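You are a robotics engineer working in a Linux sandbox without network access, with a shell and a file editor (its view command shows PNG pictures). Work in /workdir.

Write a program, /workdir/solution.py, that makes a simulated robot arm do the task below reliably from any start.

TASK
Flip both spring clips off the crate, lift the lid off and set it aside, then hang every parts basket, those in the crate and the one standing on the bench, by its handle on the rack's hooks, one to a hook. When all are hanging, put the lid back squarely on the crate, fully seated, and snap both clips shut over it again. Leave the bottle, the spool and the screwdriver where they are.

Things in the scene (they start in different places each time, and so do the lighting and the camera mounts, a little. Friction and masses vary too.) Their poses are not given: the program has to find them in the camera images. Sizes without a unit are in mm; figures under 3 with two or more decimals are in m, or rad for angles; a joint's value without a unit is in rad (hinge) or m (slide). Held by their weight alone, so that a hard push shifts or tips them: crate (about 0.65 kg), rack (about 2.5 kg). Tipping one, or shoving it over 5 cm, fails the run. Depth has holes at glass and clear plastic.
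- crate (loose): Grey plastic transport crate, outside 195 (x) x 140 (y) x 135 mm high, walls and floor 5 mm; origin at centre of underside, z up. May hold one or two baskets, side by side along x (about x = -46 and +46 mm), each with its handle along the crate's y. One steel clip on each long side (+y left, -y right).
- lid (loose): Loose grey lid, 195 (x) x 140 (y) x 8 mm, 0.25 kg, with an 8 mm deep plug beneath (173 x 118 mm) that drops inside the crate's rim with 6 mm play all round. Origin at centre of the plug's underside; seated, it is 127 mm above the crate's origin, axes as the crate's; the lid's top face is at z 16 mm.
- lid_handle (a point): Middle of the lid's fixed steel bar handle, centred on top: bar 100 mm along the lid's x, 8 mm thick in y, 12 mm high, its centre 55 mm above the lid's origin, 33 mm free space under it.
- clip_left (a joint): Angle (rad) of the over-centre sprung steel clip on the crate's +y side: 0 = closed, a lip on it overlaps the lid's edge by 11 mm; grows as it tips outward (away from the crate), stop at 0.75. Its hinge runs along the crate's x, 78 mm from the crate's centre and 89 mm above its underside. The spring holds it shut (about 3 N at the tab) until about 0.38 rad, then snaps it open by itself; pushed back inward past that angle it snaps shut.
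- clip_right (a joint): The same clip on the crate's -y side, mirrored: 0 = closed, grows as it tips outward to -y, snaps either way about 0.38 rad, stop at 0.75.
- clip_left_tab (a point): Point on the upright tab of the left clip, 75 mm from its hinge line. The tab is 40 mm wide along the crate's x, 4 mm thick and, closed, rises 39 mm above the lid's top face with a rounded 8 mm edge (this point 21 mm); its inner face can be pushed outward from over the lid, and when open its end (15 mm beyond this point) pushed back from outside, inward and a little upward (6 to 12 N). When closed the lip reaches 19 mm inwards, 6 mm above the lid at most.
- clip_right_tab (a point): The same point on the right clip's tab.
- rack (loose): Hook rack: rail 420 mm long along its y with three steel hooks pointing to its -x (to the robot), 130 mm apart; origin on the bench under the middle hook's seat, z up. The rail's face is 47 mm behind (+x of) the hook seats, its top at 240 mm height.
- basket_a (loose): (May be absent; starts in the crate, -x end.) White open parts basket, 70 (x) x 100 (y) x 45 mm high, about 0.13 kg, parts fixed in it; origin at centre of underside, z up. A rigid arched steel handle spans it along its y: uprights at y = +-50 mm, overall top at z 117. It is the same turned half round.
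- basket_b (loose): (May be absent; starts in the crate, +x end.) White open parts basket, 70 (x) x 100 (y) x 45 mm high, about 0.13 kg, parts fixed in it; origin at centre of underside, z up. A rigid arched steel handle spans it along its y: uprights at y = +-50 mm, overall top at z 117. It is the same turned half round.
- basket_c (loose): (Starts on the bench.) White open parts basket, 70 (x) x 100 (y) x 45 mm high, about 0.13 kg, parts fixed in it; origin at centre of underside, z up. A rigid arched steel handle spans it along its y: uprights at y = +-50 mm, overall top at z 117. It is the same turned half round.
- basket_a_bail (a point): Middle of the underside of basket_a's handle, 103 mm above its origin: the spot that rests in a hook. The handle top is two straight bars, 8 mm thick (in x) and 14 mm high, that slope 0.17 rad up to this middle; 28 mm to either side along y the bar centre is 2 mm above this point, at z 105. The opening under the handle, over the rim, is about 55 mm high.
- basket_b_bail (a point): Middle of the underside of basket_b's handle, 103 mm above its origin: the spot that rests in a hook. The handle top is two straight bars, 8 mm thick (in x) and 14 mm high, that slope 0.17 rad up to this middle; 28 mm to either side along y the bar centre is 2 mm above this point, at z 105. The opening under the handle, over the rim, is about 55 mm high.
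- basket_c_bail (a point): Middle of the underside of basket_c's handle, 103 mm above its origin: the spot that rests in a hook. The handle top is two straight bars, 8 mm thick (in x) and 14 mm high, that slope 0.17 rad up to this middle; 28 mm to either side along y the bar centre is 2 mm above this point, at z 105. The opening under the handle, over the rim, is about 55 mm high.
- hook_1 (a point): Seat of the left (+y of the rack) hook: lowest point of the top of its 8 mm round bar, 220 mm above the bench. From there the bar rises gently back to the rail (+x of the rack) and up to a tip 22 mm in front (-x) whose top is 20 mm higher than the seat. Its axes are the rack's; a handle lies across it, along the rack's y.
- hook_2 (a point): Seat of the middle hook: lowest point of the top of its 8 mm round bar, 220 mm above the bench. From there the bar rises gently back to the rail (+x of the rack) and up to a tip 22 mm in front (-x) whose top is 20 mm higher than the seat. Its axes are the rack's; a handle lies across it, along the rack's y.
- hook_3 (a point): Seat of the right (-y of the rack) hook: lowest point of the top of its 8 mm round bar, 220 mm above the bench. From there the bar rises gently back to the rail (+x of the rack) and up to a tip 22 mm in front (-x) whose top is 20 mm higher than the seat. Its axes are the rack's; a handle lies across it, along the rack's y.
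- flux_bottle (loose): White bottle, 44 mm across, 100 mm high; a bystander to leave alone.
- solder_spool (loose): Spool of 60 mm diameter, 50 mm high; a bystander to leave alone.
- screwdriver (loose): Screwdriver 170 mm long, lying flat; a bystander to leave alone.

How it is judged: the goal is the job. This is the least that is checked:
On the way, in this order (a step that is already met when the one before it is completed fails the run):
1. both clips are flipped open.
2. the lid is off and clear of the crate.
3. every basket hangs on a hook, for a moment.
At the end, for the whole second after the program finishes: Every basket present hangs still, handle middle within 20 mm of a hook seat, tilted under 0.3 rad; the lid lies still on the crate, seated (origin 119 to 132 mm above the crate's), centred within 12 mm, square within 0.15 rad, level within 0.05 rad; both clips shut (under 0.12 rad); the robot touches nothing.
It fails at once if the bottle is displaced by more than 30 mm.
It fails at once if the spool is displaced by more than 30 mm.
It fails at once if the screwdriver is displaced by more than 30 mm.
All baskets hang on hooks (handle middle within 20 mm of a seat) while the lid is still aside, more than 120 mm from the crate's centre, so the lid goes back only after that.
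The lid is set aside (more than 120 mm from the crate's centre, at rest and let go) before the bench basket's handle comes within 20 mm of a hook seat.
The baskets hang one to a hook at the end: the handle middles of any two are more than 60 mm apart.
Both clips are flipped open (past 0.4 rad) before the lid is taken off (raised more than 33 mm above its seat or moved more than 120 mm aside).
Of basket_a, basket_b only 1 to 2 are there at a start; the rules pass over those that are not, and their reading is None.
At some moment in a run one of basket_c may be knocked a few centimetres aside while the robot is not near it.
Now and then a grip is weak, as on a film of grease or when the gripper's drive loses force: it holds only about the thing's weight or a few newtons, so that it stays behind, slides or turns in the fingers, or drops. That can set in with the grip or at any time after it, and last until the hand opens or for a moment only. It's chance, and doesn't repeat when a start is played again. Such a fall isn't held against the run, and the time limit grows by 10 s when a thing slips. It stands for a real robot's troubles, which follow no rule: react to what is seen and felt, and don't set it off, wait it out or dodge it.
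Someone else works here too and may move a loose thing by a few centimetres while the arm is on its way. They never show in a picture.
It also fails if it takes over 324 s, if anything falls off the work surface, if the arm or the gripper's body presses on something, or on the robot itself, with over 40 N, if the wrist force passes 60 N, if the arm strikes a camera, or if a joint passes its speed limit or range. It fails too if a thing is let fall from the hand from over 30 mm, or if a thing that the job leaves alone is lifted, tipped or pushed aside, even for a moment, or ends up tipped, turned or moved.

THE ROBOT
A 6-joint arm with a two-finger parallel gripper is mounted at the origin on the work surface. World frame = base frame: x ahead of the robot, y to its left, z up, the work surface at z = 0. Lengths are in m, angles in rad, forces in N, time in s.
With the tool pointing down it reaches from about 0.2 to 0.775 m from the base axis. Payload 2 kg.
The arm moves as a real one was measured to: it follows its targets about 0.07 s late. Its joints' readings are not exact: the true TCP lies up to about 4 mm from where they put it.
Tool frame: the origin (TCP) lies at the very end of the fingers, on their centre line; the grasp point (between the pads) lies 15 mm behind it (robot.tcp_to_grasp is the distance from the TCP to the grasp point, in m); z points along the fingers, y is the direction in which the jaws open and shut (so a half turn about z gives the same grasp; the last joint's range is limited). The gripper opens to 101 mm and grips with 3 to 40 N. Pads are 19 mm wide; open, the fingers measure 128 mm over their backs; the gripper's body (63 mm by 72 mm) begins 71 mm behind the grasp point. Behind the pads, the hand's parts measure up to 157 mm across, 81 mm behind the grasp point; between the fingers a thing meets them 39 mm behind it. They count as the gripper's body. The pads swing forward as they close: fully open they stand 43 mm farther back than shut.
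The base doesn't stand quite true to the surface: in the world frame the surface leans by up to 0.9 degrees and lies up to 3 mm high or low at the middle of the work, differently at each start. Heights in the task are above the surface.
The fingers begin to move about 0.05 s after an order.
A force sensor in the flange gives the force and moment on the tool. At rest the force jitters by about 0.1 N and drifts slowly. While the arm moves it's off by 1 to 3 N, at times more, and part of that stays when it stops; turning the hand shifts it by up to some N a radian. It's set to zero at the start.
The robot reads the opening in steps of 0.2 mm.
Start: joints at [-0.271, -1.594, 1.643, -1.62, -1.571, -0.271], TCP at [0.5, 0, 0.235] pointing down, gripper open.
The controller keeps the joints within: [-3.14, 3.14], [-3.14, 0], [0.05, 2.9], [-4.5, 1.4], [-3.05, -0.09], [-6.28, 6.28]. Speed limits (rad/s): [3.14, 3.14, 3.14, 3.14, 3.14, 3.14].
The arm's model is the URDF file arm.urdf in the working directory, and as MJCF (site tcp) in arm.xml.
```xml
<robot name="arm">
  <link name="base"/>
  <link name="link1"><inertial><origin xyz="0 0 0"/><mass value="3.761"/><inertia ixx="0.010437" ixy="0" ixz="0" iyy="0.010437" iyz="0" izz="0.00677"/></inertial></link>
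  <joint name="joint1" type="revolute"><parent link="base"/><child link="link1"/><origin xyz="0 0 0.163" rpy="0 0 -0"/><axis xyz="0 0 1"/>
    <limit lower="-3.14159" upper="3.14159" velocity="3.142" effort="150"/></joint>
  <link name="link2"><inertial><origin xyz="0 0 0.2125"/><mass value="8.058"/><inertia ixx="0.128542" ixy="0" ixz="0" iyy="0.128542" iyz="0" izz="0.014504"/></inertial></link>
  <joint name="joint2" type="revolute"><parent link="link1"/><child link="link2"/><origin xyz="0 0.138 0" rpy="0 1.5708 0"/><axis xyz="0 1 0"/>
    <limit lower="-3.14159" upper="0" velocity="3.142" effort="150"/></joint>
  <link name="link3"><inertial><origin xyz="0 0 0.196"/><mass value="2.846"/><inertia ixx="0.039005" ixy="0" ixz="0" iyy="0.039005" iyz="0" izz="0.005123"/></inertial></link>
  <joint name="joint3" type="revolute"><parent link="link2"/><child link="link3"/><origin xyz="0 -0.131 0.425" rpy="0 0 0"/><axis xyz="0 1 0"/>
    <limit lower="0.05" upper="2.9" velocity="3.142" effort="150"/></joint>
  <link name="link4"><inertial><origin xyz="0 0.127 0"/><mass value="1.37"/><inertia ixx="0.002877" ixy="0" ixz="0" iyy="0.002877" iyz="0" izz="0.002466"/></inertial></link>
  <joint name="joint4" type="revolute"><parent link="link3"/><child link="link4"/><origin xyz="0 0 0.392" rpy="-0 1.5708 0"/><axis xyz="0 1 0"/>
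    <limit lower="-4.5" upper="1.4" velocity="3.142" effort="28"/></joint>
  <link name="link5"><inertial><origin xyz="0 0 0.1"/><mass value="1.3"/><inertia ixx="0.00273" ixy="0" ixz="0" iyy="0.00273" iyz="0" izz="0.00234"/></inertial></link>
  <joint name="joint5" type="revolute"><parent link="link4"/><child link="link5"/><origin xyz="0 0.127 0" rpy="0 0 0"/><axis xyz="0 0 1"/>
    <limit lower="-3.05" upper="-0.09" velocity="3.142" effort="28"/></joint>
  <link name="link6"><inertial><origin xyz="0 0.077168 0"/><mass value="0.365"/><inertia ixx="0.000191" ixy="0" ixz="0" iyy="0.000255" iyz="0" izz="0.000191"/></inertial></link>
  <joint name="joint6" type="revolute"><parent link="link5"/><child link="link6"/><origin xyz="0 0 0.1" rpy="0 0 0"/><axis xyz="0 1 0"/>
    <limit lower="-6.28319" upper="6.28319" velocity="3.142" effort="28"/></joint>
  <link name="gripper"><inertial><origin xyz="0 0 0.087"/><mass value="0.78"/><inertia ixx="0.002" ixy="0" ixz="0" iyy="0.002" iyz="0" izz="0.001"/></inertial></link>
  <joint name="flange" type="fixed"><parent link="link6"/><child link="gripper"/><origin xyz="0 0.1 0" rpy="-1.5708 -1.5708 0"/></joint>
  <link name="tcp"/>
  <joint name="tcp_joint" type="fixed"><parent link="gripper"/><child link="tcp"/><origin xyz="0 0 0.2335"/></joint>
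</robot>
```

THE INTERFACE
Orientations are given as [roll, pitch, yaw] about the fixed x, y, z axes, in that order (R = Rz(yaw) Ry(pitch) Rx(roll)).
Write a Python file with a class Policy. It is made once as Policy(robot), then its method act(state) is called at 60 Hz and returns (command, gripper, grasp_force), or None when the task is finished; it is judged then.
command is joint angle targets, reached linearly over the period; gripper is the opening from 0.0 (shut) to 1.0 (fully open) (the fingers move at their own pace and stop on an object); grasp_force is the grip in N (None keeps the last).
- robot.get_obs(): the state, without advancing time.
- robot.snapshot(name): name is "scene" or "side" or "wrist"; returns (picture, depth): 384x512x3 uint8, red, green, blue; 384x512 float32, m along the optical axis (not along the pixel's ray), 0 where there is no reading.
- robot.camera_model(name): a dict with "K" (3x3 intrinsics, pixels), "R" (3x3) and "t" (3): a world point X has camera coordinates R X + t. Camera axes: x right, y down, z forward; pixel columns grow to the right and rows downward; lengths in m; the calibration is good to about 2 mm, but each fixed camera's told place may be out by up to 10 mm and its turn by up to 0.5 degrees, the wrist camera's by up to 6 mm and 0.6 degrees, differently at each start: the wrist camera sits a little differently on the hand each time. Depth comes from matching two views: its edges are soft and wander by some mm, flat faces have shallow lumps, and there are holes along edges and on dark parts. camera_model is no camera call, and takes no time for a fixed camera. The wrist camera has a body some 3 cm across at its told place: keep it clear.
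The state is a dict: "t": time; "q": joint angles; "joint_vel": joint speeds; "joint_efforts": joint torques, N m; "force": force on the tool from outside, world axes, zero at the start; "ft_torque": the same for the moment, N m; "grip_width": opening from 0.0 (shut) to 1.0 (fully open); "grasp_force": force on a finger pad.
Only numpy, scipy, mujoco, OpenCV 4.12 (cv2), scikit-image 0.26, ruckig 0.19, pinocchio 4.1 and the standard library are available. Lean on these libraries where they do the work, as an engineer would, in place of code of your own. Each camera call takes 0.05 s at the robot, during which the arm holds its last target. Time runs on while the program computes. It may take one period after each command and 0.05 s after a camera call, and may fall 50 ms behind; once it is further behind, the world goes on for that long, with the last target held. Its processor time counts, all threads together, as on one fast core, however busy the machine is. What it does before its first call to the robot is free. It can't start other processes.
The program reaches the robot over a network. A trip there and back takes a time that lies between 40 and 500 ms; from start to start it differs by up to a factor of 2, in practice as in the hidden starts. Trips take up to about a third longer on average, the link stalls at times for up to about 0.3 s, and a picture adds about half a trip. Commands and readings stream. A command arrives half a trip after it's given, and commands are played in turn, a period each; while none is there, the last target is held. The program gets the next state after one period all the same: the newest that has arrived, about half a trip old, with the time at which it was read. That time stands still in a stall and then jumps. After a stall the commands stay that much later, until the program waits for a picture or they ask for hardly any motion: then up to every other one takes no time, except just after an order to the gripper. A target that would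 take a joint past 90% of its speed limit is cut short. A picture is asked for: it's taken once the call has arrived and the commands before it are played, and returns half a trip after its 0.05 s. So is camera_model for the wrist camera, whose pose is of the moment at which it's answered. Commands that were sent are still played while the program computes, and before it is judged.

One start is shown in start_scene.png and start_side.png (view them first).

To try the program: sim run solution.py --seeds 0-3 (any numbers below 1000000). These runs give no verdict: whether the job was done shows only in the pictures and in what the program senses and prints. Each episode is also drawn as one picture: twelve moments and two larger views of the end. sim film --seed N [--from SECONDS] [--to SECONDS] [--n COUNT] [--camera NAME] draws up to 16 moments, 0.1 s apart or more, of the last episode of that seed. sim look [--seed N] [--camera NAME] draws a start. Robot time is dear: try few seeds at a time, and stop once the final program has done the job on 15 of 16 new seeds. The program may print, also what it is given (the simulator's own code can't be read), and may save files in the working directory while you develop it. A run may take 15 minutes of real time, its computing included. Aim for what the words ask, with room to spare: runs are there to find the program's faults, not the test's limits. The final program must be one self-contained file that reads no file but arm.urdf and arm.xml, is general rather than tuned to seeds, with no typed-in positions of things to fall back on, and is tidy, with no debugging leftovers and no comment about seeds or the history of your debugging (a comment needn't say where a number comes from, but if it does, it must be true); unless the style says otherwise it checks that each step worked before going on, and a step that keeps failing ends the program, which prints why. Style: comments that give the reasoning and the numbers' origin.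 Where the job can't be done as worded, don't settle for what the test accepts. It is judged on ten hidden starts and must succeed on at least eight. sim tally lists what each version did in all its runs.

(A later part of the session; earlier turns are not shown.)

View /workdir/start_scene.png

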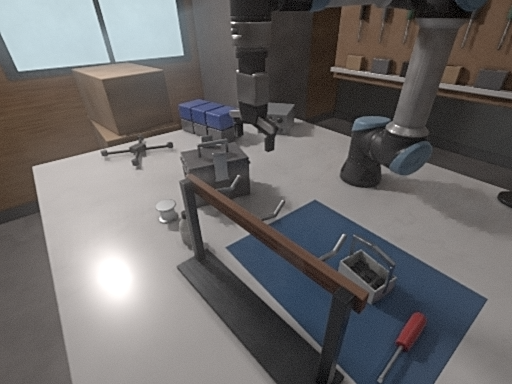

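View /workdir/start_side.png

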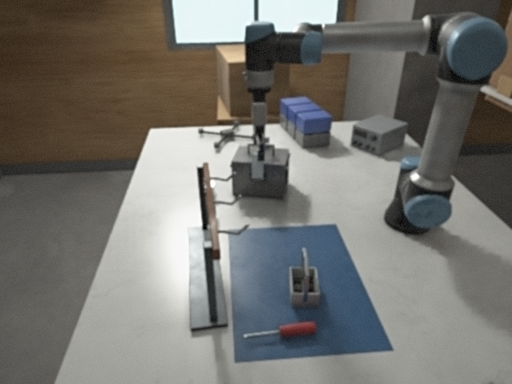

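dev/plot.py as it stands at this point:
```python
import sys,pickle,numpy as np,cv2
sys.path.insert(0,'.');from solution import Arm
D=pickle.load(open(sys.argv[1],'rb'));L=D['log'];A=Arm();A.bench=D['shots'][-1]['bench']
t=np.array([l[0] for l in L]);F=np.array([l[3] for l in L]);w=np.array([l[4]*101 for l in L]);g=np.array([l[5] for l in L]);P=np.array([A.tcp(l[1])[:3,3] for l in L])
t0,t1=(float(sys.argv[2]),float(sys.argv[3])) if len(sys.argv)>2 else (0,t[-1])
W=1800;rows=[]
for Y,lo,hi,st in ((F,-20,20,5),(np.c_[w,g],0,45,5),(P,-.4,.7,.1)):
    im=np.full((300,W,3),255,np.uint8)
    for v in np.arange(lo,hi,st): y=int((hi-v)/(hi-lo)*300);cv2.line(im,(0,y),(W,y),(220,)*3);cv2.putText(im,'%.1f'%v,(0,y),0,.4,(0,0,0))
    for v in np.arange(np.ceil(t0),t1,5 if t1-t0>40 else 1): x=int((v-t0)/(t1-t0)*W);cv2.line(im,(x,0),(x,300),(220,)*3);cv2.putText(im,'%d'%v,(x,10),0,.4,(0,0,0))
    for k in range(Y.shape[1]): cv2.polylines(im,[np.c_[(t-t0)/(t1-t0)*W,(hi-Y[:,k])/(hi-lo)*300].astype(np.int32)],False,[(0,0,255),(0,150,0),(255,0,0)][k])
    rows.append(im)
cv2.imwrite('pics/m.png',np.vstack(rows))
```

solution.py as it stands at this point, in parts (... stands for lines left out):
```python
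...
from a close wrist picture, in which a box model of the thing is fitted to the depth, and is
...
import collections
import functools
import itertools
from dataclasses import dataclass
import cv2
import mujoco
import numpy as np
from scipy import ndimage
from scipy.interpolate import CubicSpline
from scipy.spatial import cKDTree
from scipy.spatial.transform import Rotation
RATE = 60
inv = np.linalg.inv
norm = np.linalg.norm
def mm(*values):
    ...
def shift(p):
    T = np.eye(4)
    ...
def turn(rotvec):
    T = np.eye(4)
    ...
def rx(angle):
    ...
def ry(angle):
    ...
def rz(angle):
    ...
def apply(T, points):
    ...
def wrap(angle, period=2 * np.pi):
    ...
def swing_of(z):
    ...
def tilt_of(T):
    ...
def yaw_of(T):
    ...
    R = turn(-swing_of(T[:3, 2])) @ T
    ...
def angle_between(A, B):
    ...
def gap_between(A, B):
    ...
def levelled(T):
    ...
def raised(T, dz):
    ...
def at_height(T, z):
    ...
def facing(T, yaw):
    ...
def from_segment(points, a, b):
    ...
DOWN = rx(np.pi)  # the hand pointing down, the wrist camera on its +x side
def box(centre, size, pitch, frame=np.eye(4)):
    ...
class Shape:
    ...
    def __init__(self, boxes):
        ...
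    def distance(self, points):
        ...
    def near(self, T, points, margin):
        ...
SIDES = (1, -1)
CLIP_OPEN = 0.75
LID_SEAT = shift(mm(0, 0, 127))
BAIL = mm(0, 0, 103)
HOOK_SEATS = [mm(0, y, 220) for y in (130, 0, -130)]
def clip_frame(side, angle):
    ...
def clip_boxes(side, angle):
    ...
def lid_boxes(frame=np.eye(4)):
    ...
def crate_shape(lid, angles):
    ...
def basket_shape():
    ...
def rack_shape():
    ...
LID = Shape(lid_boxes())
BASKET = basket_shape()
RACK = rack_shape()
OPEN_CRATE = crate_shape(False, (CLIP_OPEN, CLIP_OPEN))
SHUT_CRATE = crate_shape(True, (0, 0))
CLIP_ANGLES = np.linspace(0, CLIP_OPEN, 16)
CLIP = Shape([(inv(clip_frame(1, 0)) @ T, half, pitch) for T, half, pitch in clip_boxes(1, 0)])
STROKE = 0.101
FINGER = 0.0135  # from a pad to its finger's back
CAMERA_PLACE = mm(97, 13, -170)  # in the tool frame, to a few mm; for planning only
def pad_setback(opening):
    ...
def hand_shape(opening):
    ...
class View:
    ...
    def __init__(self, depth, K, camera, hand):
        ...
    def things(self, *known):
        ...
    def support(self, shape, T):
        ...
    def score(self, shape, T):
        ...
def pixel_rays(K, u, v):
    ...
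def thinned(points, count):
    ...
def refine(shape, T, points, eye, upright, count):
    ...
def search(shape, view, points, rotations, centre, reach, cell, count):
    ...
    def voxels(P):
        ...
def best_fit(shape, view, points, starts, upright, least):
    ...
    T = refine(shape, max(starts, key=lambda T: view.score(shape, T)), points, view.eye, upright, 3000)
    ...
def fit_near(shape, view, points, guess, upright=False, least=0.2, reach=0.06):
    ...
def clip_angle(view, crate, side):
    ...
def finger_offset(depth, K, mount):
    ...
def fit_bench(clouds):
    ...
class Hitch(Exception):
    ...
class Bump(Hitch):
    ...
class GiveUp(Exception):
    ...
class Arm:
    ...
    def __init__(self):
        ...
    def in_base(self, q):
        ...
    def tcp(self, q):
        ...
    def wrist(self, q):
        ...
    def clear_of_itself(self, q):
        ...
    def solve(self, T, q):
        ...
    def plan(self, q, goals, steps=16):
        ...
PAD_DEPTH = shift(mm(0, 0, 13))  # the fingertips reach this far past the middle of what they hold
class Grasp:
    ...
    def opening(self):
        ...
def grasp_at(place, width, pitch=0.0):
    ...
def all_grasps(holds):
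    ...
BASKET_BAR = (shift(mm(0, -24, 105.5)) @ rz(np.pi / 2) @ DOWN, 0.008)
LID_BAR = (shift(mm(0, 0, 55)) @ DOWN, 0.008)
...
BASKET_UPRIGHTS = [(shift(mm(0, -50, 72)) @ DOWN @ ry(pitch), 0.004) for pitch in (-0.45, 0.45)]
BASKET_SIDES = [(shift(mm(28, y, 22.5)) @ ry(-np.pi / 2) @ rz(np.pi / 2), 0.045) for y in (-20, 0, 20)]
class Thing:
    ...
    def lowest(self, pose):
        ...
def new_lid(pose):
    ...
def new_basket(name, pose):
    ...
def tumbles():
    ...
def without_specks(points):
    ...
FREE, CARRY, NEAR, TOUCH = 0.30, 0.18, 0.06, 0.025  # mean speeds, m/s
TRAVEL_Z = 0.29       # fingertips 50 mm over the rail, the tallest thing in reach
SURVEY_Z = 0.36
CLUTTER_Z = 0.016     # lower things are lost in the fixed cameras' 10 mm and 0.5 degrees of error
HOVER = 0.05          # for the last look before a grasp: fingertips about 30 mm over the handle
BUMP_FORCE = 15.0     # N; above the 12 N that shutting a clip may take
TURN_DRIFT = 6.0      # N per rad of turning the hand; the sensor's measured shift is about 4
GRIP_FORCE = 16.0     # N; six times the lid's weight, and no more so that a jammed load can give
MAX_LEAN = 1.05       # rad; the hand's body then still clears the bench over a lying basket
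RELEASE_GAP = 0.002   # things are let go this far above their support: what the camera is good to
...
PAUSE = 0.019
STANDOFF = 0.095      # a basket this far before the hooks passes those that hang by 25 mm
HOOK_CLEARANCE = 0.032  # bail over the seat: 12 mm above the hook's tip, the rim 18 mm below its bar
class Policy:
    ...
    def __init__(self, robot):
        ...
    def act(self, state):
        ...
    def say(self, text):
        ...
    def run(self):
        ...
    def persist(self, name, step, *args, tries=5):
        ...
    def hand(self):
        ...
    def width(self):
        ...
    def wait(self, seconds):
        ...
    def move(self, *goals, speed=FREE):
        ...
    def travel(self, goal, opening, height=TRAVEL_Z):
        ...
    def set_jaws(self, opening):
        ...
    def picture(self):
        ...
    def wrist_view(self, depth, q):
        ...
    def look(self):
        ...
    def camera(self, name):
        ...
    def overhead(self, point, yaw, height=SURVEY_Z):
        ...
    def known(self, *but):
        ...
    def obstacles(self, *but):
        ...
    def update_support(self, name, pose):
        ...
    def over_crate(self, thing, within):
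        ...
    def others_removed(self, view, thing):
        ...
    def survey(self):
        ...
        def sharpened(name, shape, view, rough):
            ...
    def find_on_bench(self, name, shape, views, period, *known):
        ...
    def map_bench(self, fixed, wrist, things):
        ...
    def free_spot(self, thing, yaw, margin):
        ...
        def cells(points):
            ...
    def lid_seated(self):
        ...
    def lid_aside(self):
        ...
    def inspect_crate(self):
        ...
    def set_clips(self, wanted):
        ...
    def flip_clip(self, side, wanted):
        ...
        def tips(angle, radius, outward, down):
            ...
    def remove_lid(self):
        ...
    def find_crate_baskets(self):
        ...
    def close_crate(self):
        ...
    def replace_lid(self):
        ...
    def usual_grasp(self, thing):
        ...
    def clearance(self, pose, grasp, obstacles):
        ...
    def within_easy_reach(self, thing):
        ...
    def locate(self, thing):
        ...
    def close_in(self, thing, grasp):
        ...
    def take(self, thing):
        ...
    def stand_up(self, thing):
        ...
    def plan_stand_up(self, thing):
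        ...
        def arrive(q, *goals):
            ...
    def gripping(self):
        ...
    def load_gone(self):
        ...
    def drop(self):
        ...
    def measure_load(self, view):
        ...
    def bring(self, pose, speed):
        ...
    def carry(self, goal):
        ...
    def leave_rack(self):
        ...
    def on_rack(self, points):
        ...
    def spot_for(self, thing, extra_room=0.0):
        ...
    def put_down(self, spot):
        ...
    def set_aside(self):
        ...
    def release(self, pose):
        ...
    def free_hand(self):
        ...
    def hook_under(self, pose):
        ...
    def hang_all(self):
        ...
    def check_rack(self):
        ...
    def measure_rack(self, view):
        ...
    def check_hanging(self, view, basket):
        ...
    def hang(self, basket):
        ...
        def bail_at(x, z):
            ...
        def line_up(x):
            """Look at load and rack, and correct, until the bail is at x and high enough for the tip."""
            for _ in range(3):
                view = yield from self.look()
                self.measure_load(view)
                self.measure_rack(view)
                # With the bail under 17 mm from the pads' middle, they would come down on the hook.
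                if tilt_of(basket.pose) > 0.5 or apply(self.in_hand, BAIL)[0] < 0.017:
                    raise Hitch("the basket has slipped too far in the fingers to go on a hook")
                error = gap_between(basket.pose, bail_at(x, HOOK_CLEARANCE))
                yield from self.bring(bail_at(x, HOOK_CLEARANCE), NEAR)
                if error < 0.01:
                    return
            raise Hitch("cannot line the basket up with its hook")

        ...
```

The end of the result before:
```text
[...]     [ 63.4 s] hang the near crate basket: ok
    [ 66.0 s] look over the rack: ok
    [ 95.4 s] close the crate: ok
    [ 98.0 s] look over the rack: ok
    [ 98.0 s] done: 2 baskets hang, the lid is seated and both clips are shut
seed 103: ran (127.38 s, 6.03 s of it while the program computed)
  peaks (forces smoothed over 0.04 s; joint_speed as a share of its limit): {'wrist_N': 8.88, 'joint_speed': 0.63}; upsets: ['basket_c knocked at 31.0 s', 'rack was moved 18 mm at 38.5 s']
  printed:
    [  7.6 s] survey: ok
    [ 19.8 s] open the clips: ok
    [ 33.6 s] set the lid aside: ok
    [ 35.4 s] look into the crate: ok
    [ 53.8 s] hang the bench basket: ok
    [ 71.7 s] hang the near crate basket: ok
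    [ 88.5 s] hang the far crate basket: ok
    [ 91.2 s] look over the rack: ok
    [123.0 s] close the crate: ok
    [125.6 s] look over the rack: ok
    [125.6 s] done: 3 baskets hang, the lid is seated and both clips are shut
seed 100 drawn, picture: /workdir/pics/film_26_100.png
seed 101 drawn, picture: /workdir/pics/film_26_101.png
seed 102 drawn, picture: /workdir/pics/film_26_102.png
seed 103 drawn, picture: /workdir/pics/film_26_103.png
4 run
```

```bash
cd /workdir; cat > dev/ends.py <<'E'
import sys,cv2,numpy as np
ims=[cv2.putText(cv2.resize(cv2.imread(f)[675:],None,fx=.75,fy=.75),f.split('_')[-1][:-4],(5,45),0,.9,(0,255,255),2) for f in sys.argv[1:]]
cv2.imwrite('pics/m.png',np.vstack([np.hstack(ims[i:i+2]) for i in range(0,len(ims),2)]))
E
sim run solution.py --seeds 104-107 | grep -v ': ok$'; python dev/ends.py pics/film_*_10[0-7].png
```

View /workdir/pics/m.png

```text
seed 104: ran (122.1 s, 5.92 s of it while the program computed)
  peaks (forces smoothed over 0.04 s; joint_speed as a share of its limit): {'wrist_N': 5.79, 'joint_speed': 0.62}; upsets: ['basket_c knocked at 26.2 s']
  printed:
    [120.4 s] done: 3 baskets hang, the lid is seated and both clips are shut
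seed 105: ran (122.16 s, 5.98 s of it while the program computed)
  peaks (forces smoothed over 0.04 s; joint_speed as a share of its limit): {'wrist_N': 6.52, 'joint_speed': 0.62}; upsets: ['rack was moved 29 mm at 40.7 s', 'basket_c knocked at 49.9 s']
  printed:
    [120.4 s] done: 3 baskets hang, the lid is seated and both clips are shut
seed 106: ran (119.52 s, 5.78 s of it while the program computed)
  peaks (forces smoothed over 0.04 s; joint_speed as a share of its limit): {'wrist_N': 6.63, 'joint_speed': 0.62}; upsets: ['basket_c knocked at 49.4 s']
  printed:
    [117.8 s] done: 3 baskets hang, the lid is seated and both clips are shut
seed 107: ran (112.01 s, 5.33 s of it while the program computed)
  peaks (forces smoothed over 0.04 s; joint_speed as a share of its limit): {'wrist_N': 7.06, 'joint_speed': 0.62}; upsets: ['basket_c knocked at 16.6 s']
  printed:
    [ 24.0 s] set the lid aside: the lid slipped in the fingers
    [ 45.4 s] hang the bench basket: the fingers did not close firmly on the bench basket
    [110.4 s] done: 2 baskets hang, the lid is seated and both clips are shut
seed 104 drawn, picture: /workdir/pics/film_30_104.png
seed 105 drawn, picture: /workdir/pics/film_30_105.png
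seed 106 drawn, picture: /workdir/pics/film_30_106.png
seed 107 drawn, picture: /workdir/pics/film_30_107.png
4 run
```

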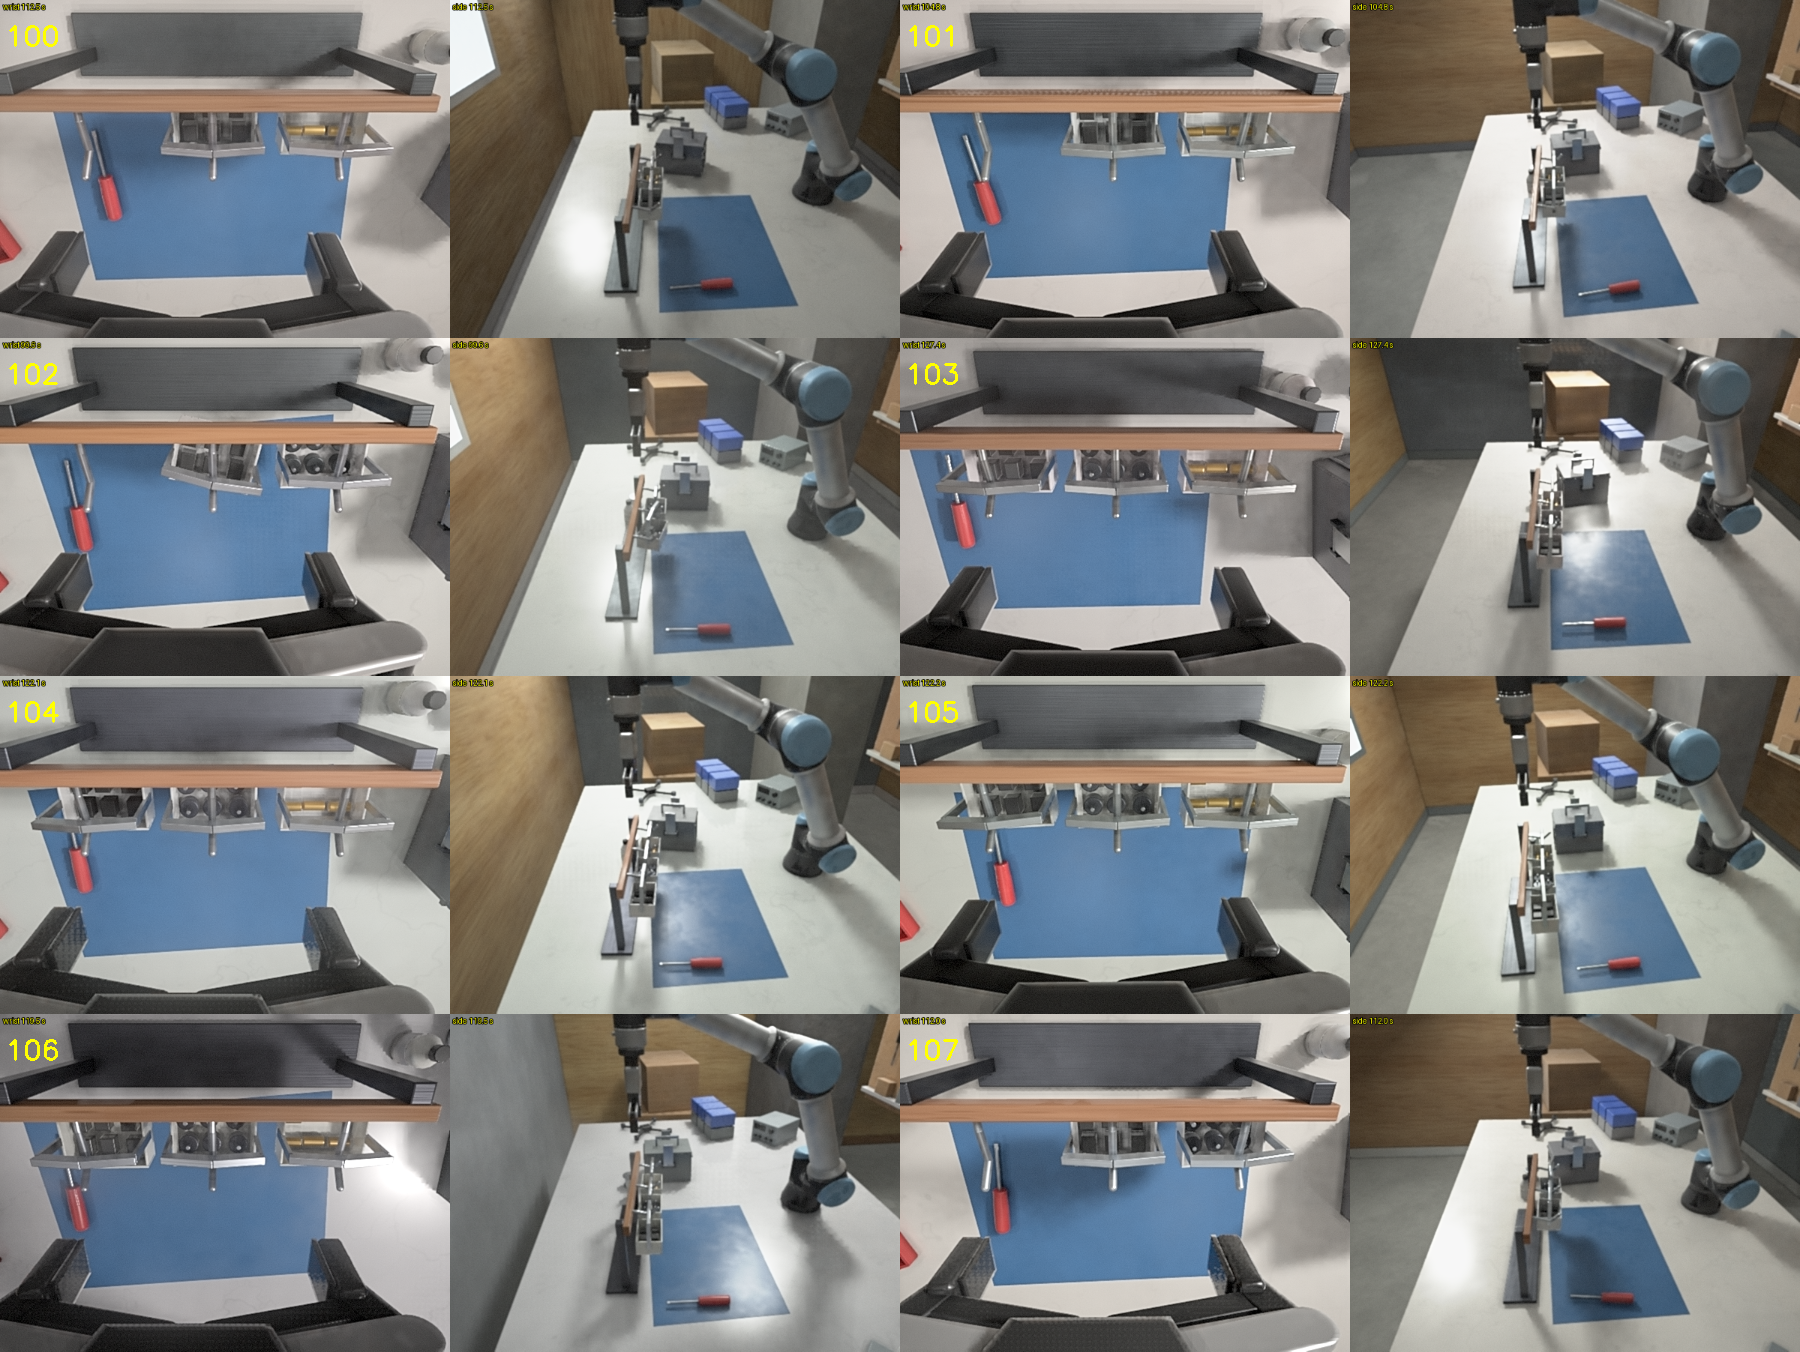

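```bash
cd /workdir; sim film --seed 102 --from 98.2 --to 99.6 --n 8 --camera wrist; sim film --seed 103 --from 125.9 --to 127.3 --n 8 --camera wrist; python - <<'E'
import cv2,glob,numpy as np
out=[]
for s in (102,103):
    im=cv2.imread(sorted(glob.glob(f'pics/part_*_{s}.png'))[-1]);fr=[im[300*(i//3):300*(i//3)+300,400*(i%3):400*(i%3)+400].astype(np.float32) for i in range(8)]
    g=[cv2.cvtColor(f,cv2.COLOR_BGR2GRAY)[100:145,150:240] for f in fr]
    print(s,[np.round(cv2.phaseCorrelate(g[0],x)[0],2).tolist() for x in g[1:]])
    out.append(np.hstack([np.mean(fr,0),np.clip(np.ptp([cv2.GaussianBlur(f,(3,3),0) for f in fr],axis=0)*6,0,255)]))
cv2.imwrite('pics/m2.png',cv2.resize(np.vstack(out).astype(np.uint8),None,fx=1.5,fy=1.5))
E
```

View /workdir/pics/m2.png

```text
picture: /workdir/pics/part_3_102.png
picture: /workdir/pics/part_4_103.png
102 [[0.01, 0.52], [-0.02, 0.5], [-0.03, 0.52], [-0.02, 0.51], [-0.02, 0.54], [-0.03, 0.52], [-0.03, 0.54]]
103 [[0.03, 0.49], [0.01, 0.51], [-0.01, 0.49], [0.01, 0.51], [0.01, 0.51], [-0.03, 0.49], [0.02, 0.46]]
```

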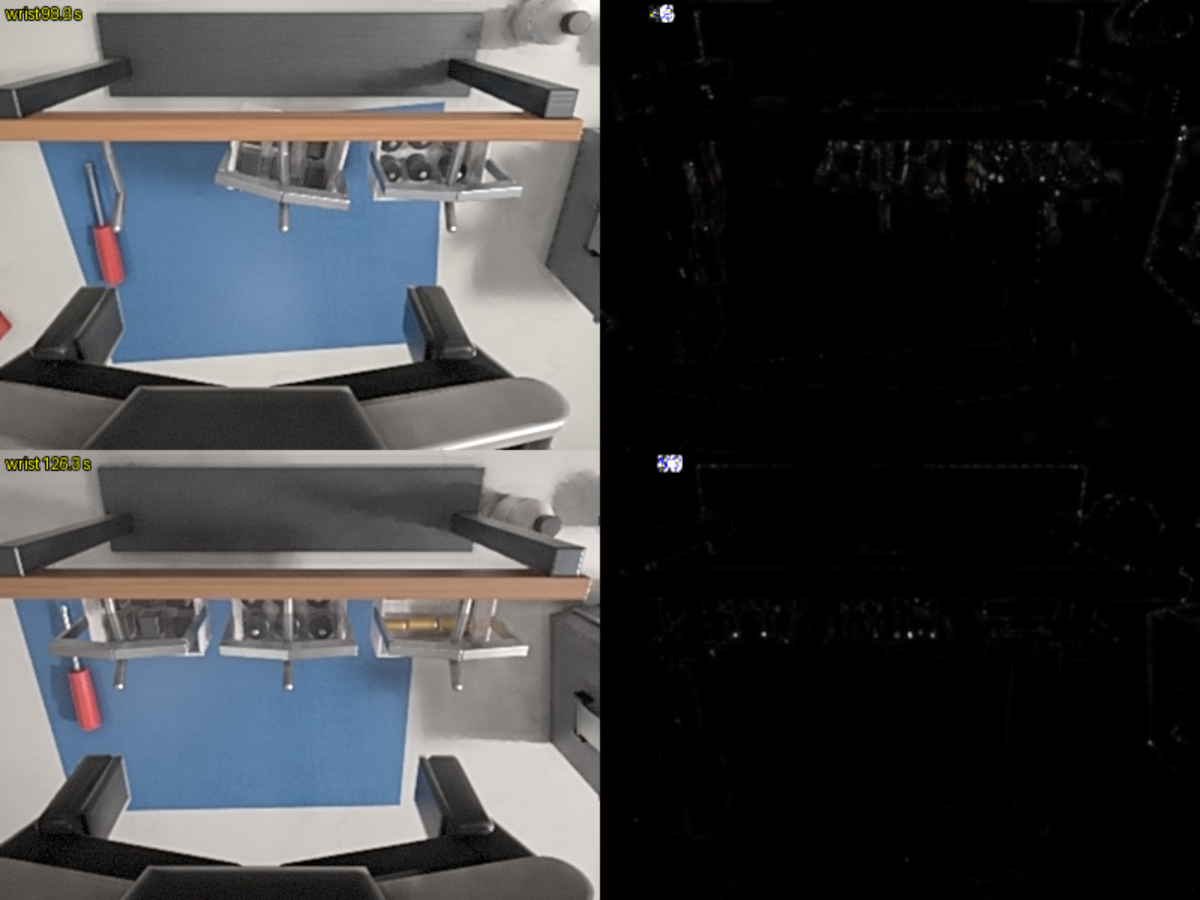

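```bash
cd /workdir; sim run solution.py --seeds 108-111 | grep -v ': ok$'; sim run solution.py --seeds 112-115 | grep -v ': ok$'; python dev/ends.py $(for s in $(seq 108 115); do ls pics/film_*_$s.png; done)
```

View /workdir/pics/m.png

```text
seed 108: ran (107.99 s, 4.85 s of it while the program computed)
  peaks (forces smoothed over 0.04 s; joint_speed as a share of its limit): {'wrist_N': 6.3, 'joint_speed': 0.63}; upsets: ['basket_c knocked at 31.1 s', 'rack was moved 27 mm at 37.8 s']
  printed:
    [106.3 s] done: 2 baskets hang, the lid is seated and both clips are shut
seed 109: ran (107.42 s, 4.91 s of it while the program computed)
  peaks (forces smoothed over 0.04 s; joint_speed as a share of its limit): {'wrist_N': 6.14, 'joint_speed': 0.63}
  printed:
    [105.7 s] done: 2 baskets hang, the lid is seated and both clips are shut
seed 110: ran (105.44 s, 4.76 s of it while the program computed)
  peaks (forces smoothed over 0.04 s; joint_speed as a share of its limit): {'wrist_N': 6.88, 'joint_speed': 0.63}; upsets: ['basket_c knocked at 35.9 s']
  printed:
    [103.8 s] done: 2 baskets hang, the lid is seated and both clips are shut
seed 111: ran (103.67 s, 4.72 s of it while the program computed)
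  peaks (forces smoothed over 0.04 s; joint_speed as a share of its limit): {'wrist_N': 8.14, 'joint_speed': 0.63}; upsets: ['basket_c knocked at 21.5 s']
  printed:
    [102.0 s] done: 2 baskets hang, the lid is seated and both clips are shut
seed 108 drawn, picture: /workdir/pics/film_34_108.png
seed 109 drawn, picture: /workdir/pics/film_34_109.png
seed 110 drawn, picture: /workdir/pics/film_34_110.png
seed 111 drawn, picture: /workdir/pics/film_34_111.png
4 run
seed 112: ran (123.69 s, 5.63 s of it while the program computed)
  peaks (forces smoothed over 0.04 s; joint_speed as a share of its limit): {'wrist_N': 6.9, 'joint_speed': 0.63}; upsets: ['basket_c knocked at 29.0 s']
  printed:
    [121.9 s] done: 3 baskets hang, the lid is seated and both clips are shut
seed 113: ran (101.62 s, 4.55 s of it while the program computed)
  peaks (forces smoothed over 0.04 s; joint_speed as a share of its limit): {'wrist_N': 7.51, 'joint_speed': 0.63}
  printed:
    [100.0 s] done: 2 baskets hang, the lid is seated and both clips are shut
seed 114: ran (114.11 s, 5.22 s of it while the program computed)
  peaks (forces smoothed over 0.04 s; joint_speed as a share of its limit): {'wrist_N': 7.44, 'joint_speed': 0.62}; upsets: ['basket_c knocked at 58.6 s']
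  printed:
    [ 26.0 s] set the lid aside: the lid slipped in the fingers
    [112.4 s] done: 2 baskets hang, the lid is seated and both clips are shut
seed 115: ran (105.77 s, 4.72 s of it while the program computed)
  peaks (forces smoothed over 0.04 s; joint_speed as a share of its limit): {'wrist_N': 7.97, 'joint_speed': 0.62}; upsets: ['basket_c knocked at 8.0 s']
  printed:
    [104.1 s] done: 2 baskets hang, the lid is seated and both clips are shut
seed 112 drawn, picture: /workdir/pics/film_38_112.png
seed 113 drawn, picture: /workdir/pics/film_38_113.png
seed 114 drawn, picture: /workdir/pics/film_38_114.png
seed 115 drawn, picture: /workdir/pics/film_38_115.png
4 run
```

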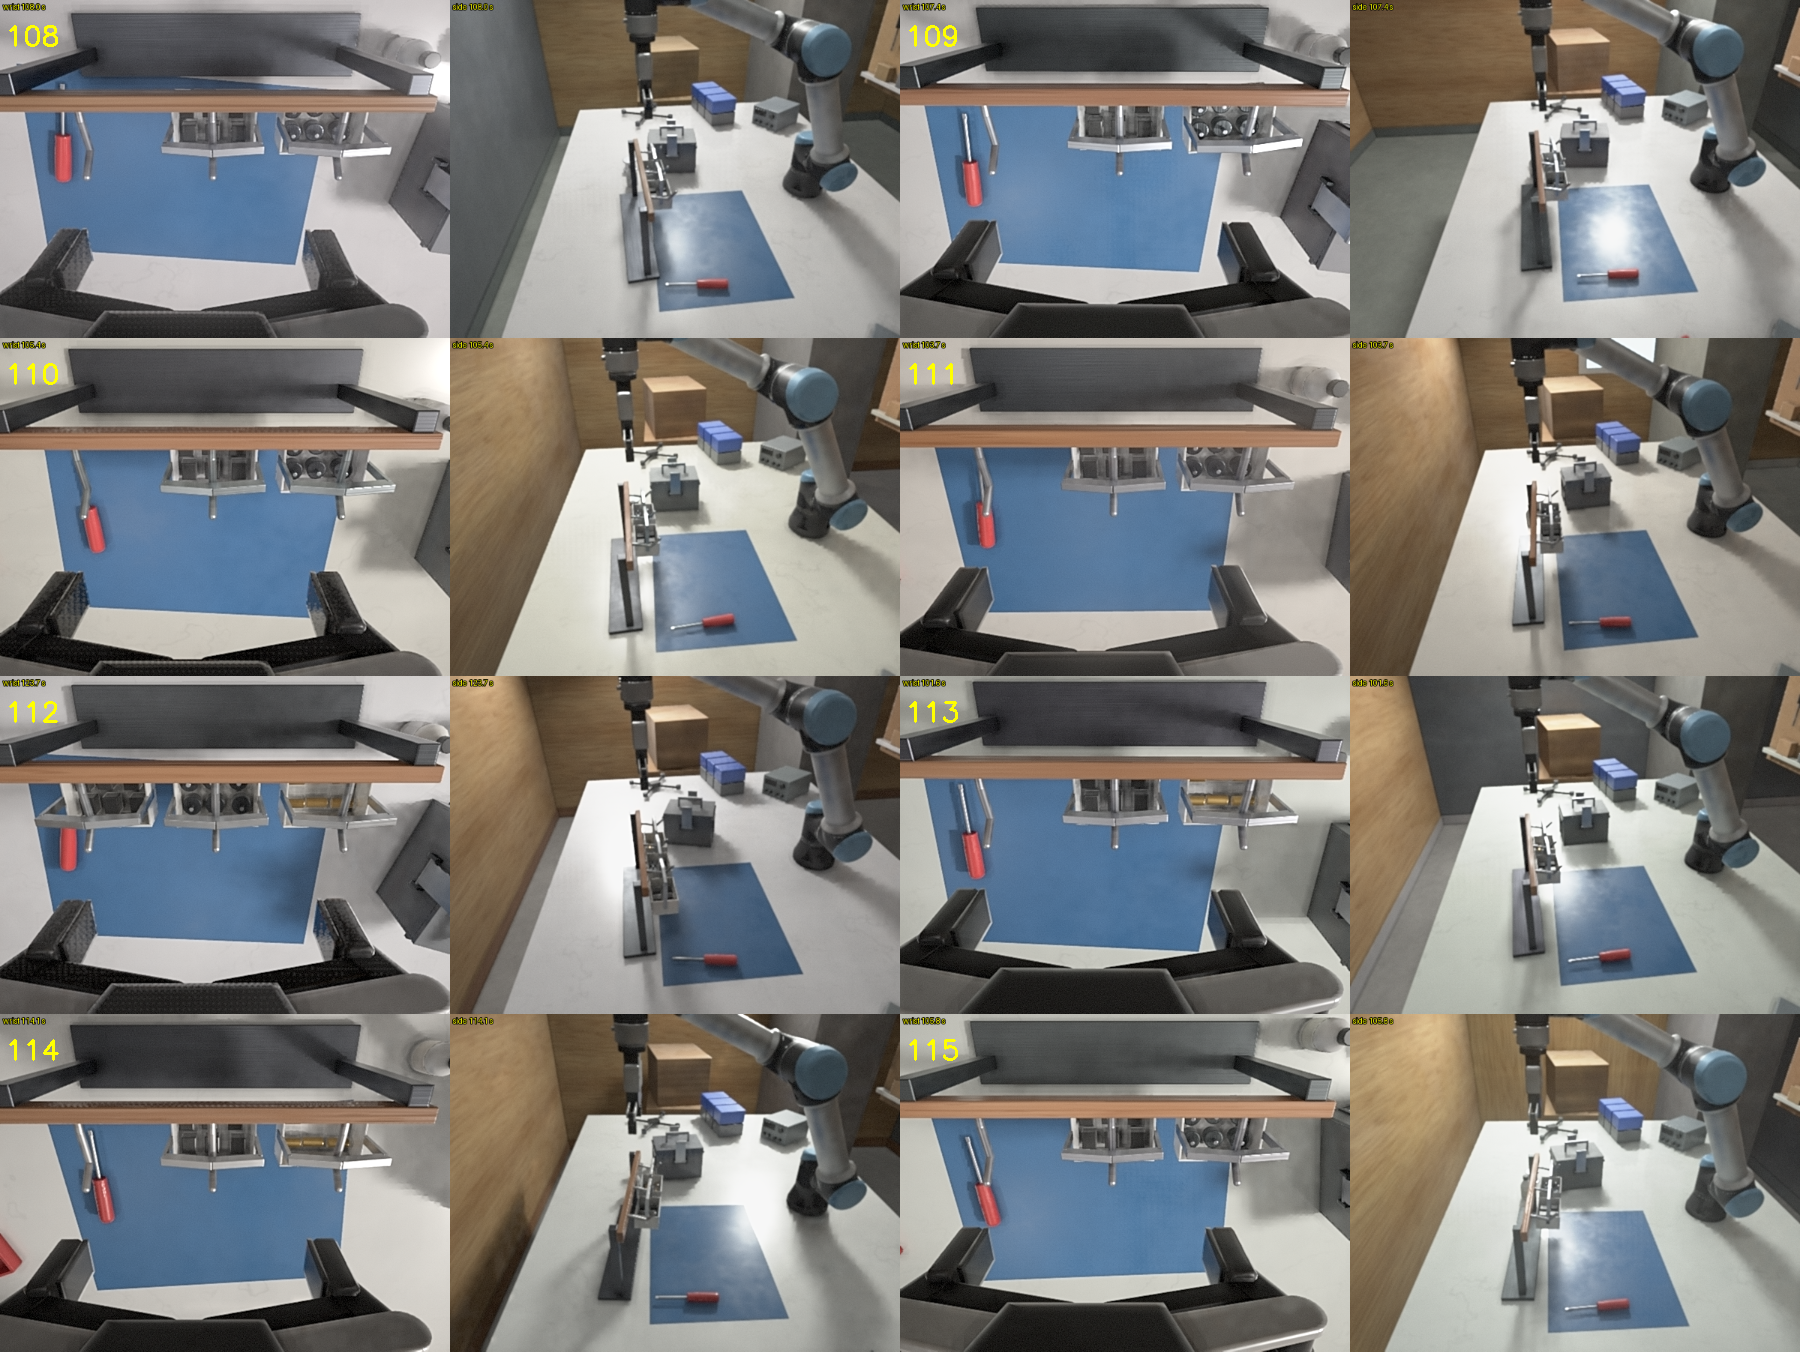

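```bash
cd /workdir; for p in 100:110.8 101:103.1 102:98.0 107:110.4 108:106.3 109:105.7 110:103.8 111:102.0 113:100.0 114:112.4 115:104.1; do s=${p%:*}; t=$(python -c "print(${p#*:}-29.7)"); sim film --seed $s --from $t --to $(python -c "print($t+.2)") --n 2 --camera wrist; done > /tmp/f.txt; python - <<'E'
import cv2,numpy as np
ims=[]
for l in open('/tmp/f.txt'):
    f=l.split()[-1];im=cv2.imread(f);ims.append(cv2.putText(im[:300,:400].copy(),f.split('_')[-1][:-4],(5,45),0,.8,(0,255,255),2))
ims.append(ims[0]*0)
cv2.imwrite('pics/m.png',np.vstack([np.hstack(ims[i:i+4]) for i in (0,4,8)]))
E
sim tally; grep -n -i -E 'seed|debug|pickle|open\(' solution.py; grep -n -B2 -A2 'bail under 17' solution.py
```

View /workdir/pics/m.png

```text
version 1, dev/probe0.py: 1 runs, on seeds 1; peak wrist force 0 N, highest fall 0 mm, largest shift of a thing to be left alone 0 mm
version 2, dev/probe1.py: 1 runs, on seeds 1; peak wrist force 2 N, highest fall 0 mm, largest shift of a thing to be left alone 0 mm
version 3, dev/logged.py: 1 runs, on seeds 1; peak wrist force 35 N, highest fall 0 mm, largest shift of a thing to be left alone 0 mm
version 4, dev/logged.py: 4 runs, on seeds 2-5; peak wrist force 8 N, highest fall 2 mm, largest shift of a thing to be left alone 0 mm
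version 5, dev/injected.py: 1 runs, on seeds 6; peak wrist force 7 N, highest fall 115 mm, largest shift of a thing to be left alone 0 mm
version 6, dev/surv.py: 10 runs, on seeds 3,10-18; peak wrist force 4 N, highest fall 0 mm, largest shift of a thing to be left alone 0 mm
version 7, dev/injected.py: 1 runs, on seeds 11; peak wrist force 4 N, highest fall 115 mm, largest shift of a thing to be left alone 0 mm
version 8, dev/injected.py: 1 runs, on seeds 15; peak wrist force 4 N, highest fall 73 mm, largest shift of a thing to be left alone 0 mm
version 9, dev/injected.py: 1 runs, on seeds 11; peak wrist force 6 N, highest fall 115 mm, largest shift of a thing to be left alone 0 mm
version 10, dev/injected.py: 1 runs, on seeds 15; peak wrist force 6 N, highest fall 84 mm, largest shift of a thing to be left alone 0 mm
version 11, solution.py as it stands: 16 runs, on seeds 100-115; peak wrist force 9 N, highest fall 5 mm, largest shift of a thing to be left alone 0 mm
1338-                self.measure_load(view)
1339-                self.measure_rack(view)
1340:                # With the bail under 17 mm from the pads' middle, they would come down on the hook.
1341-                if tilt_of(basket.pose) > 0.5 or apply(self.in_hand, BAIL)[0] < 0.017:
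1342-                    raise Hitch("the basket has slipped too far in the fingers to go on a hook")
```

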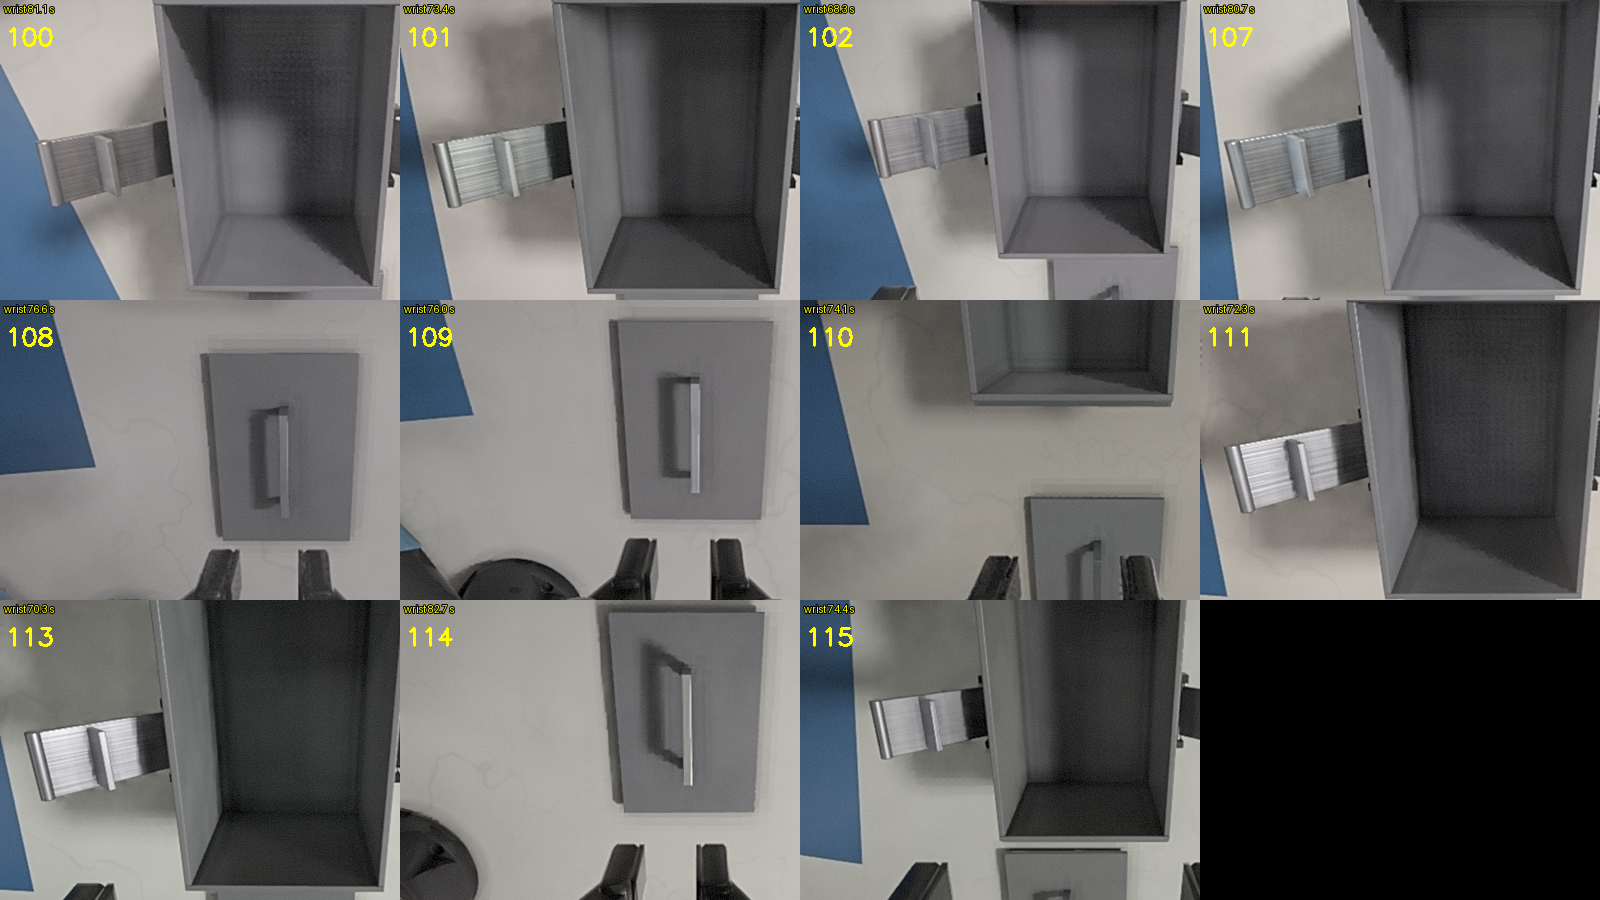

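```bash
cd /workdir; for p in 108:74.8 109:74.3 110:73.0 114:81.0; do s=${p%:*}; t=${p#*:}; sim film --seed $s --from $t --to $(python -c "print($t+.2)") --n 2 --camera wrist; done > /tmp/f.txt; python - <<'E'
import cv2,numpy as np
cv2.imwrite('pics/m.png',np.hstack([cv2.imread(l.split()[-1])[:300,:400] for l in open('/tmp/f.txt')]))
E
```

View /workdir/pics/m.png

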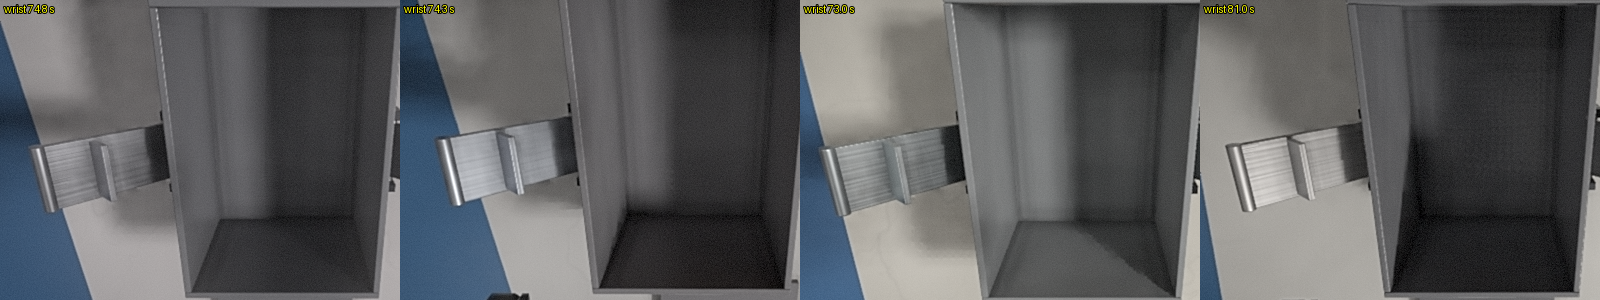

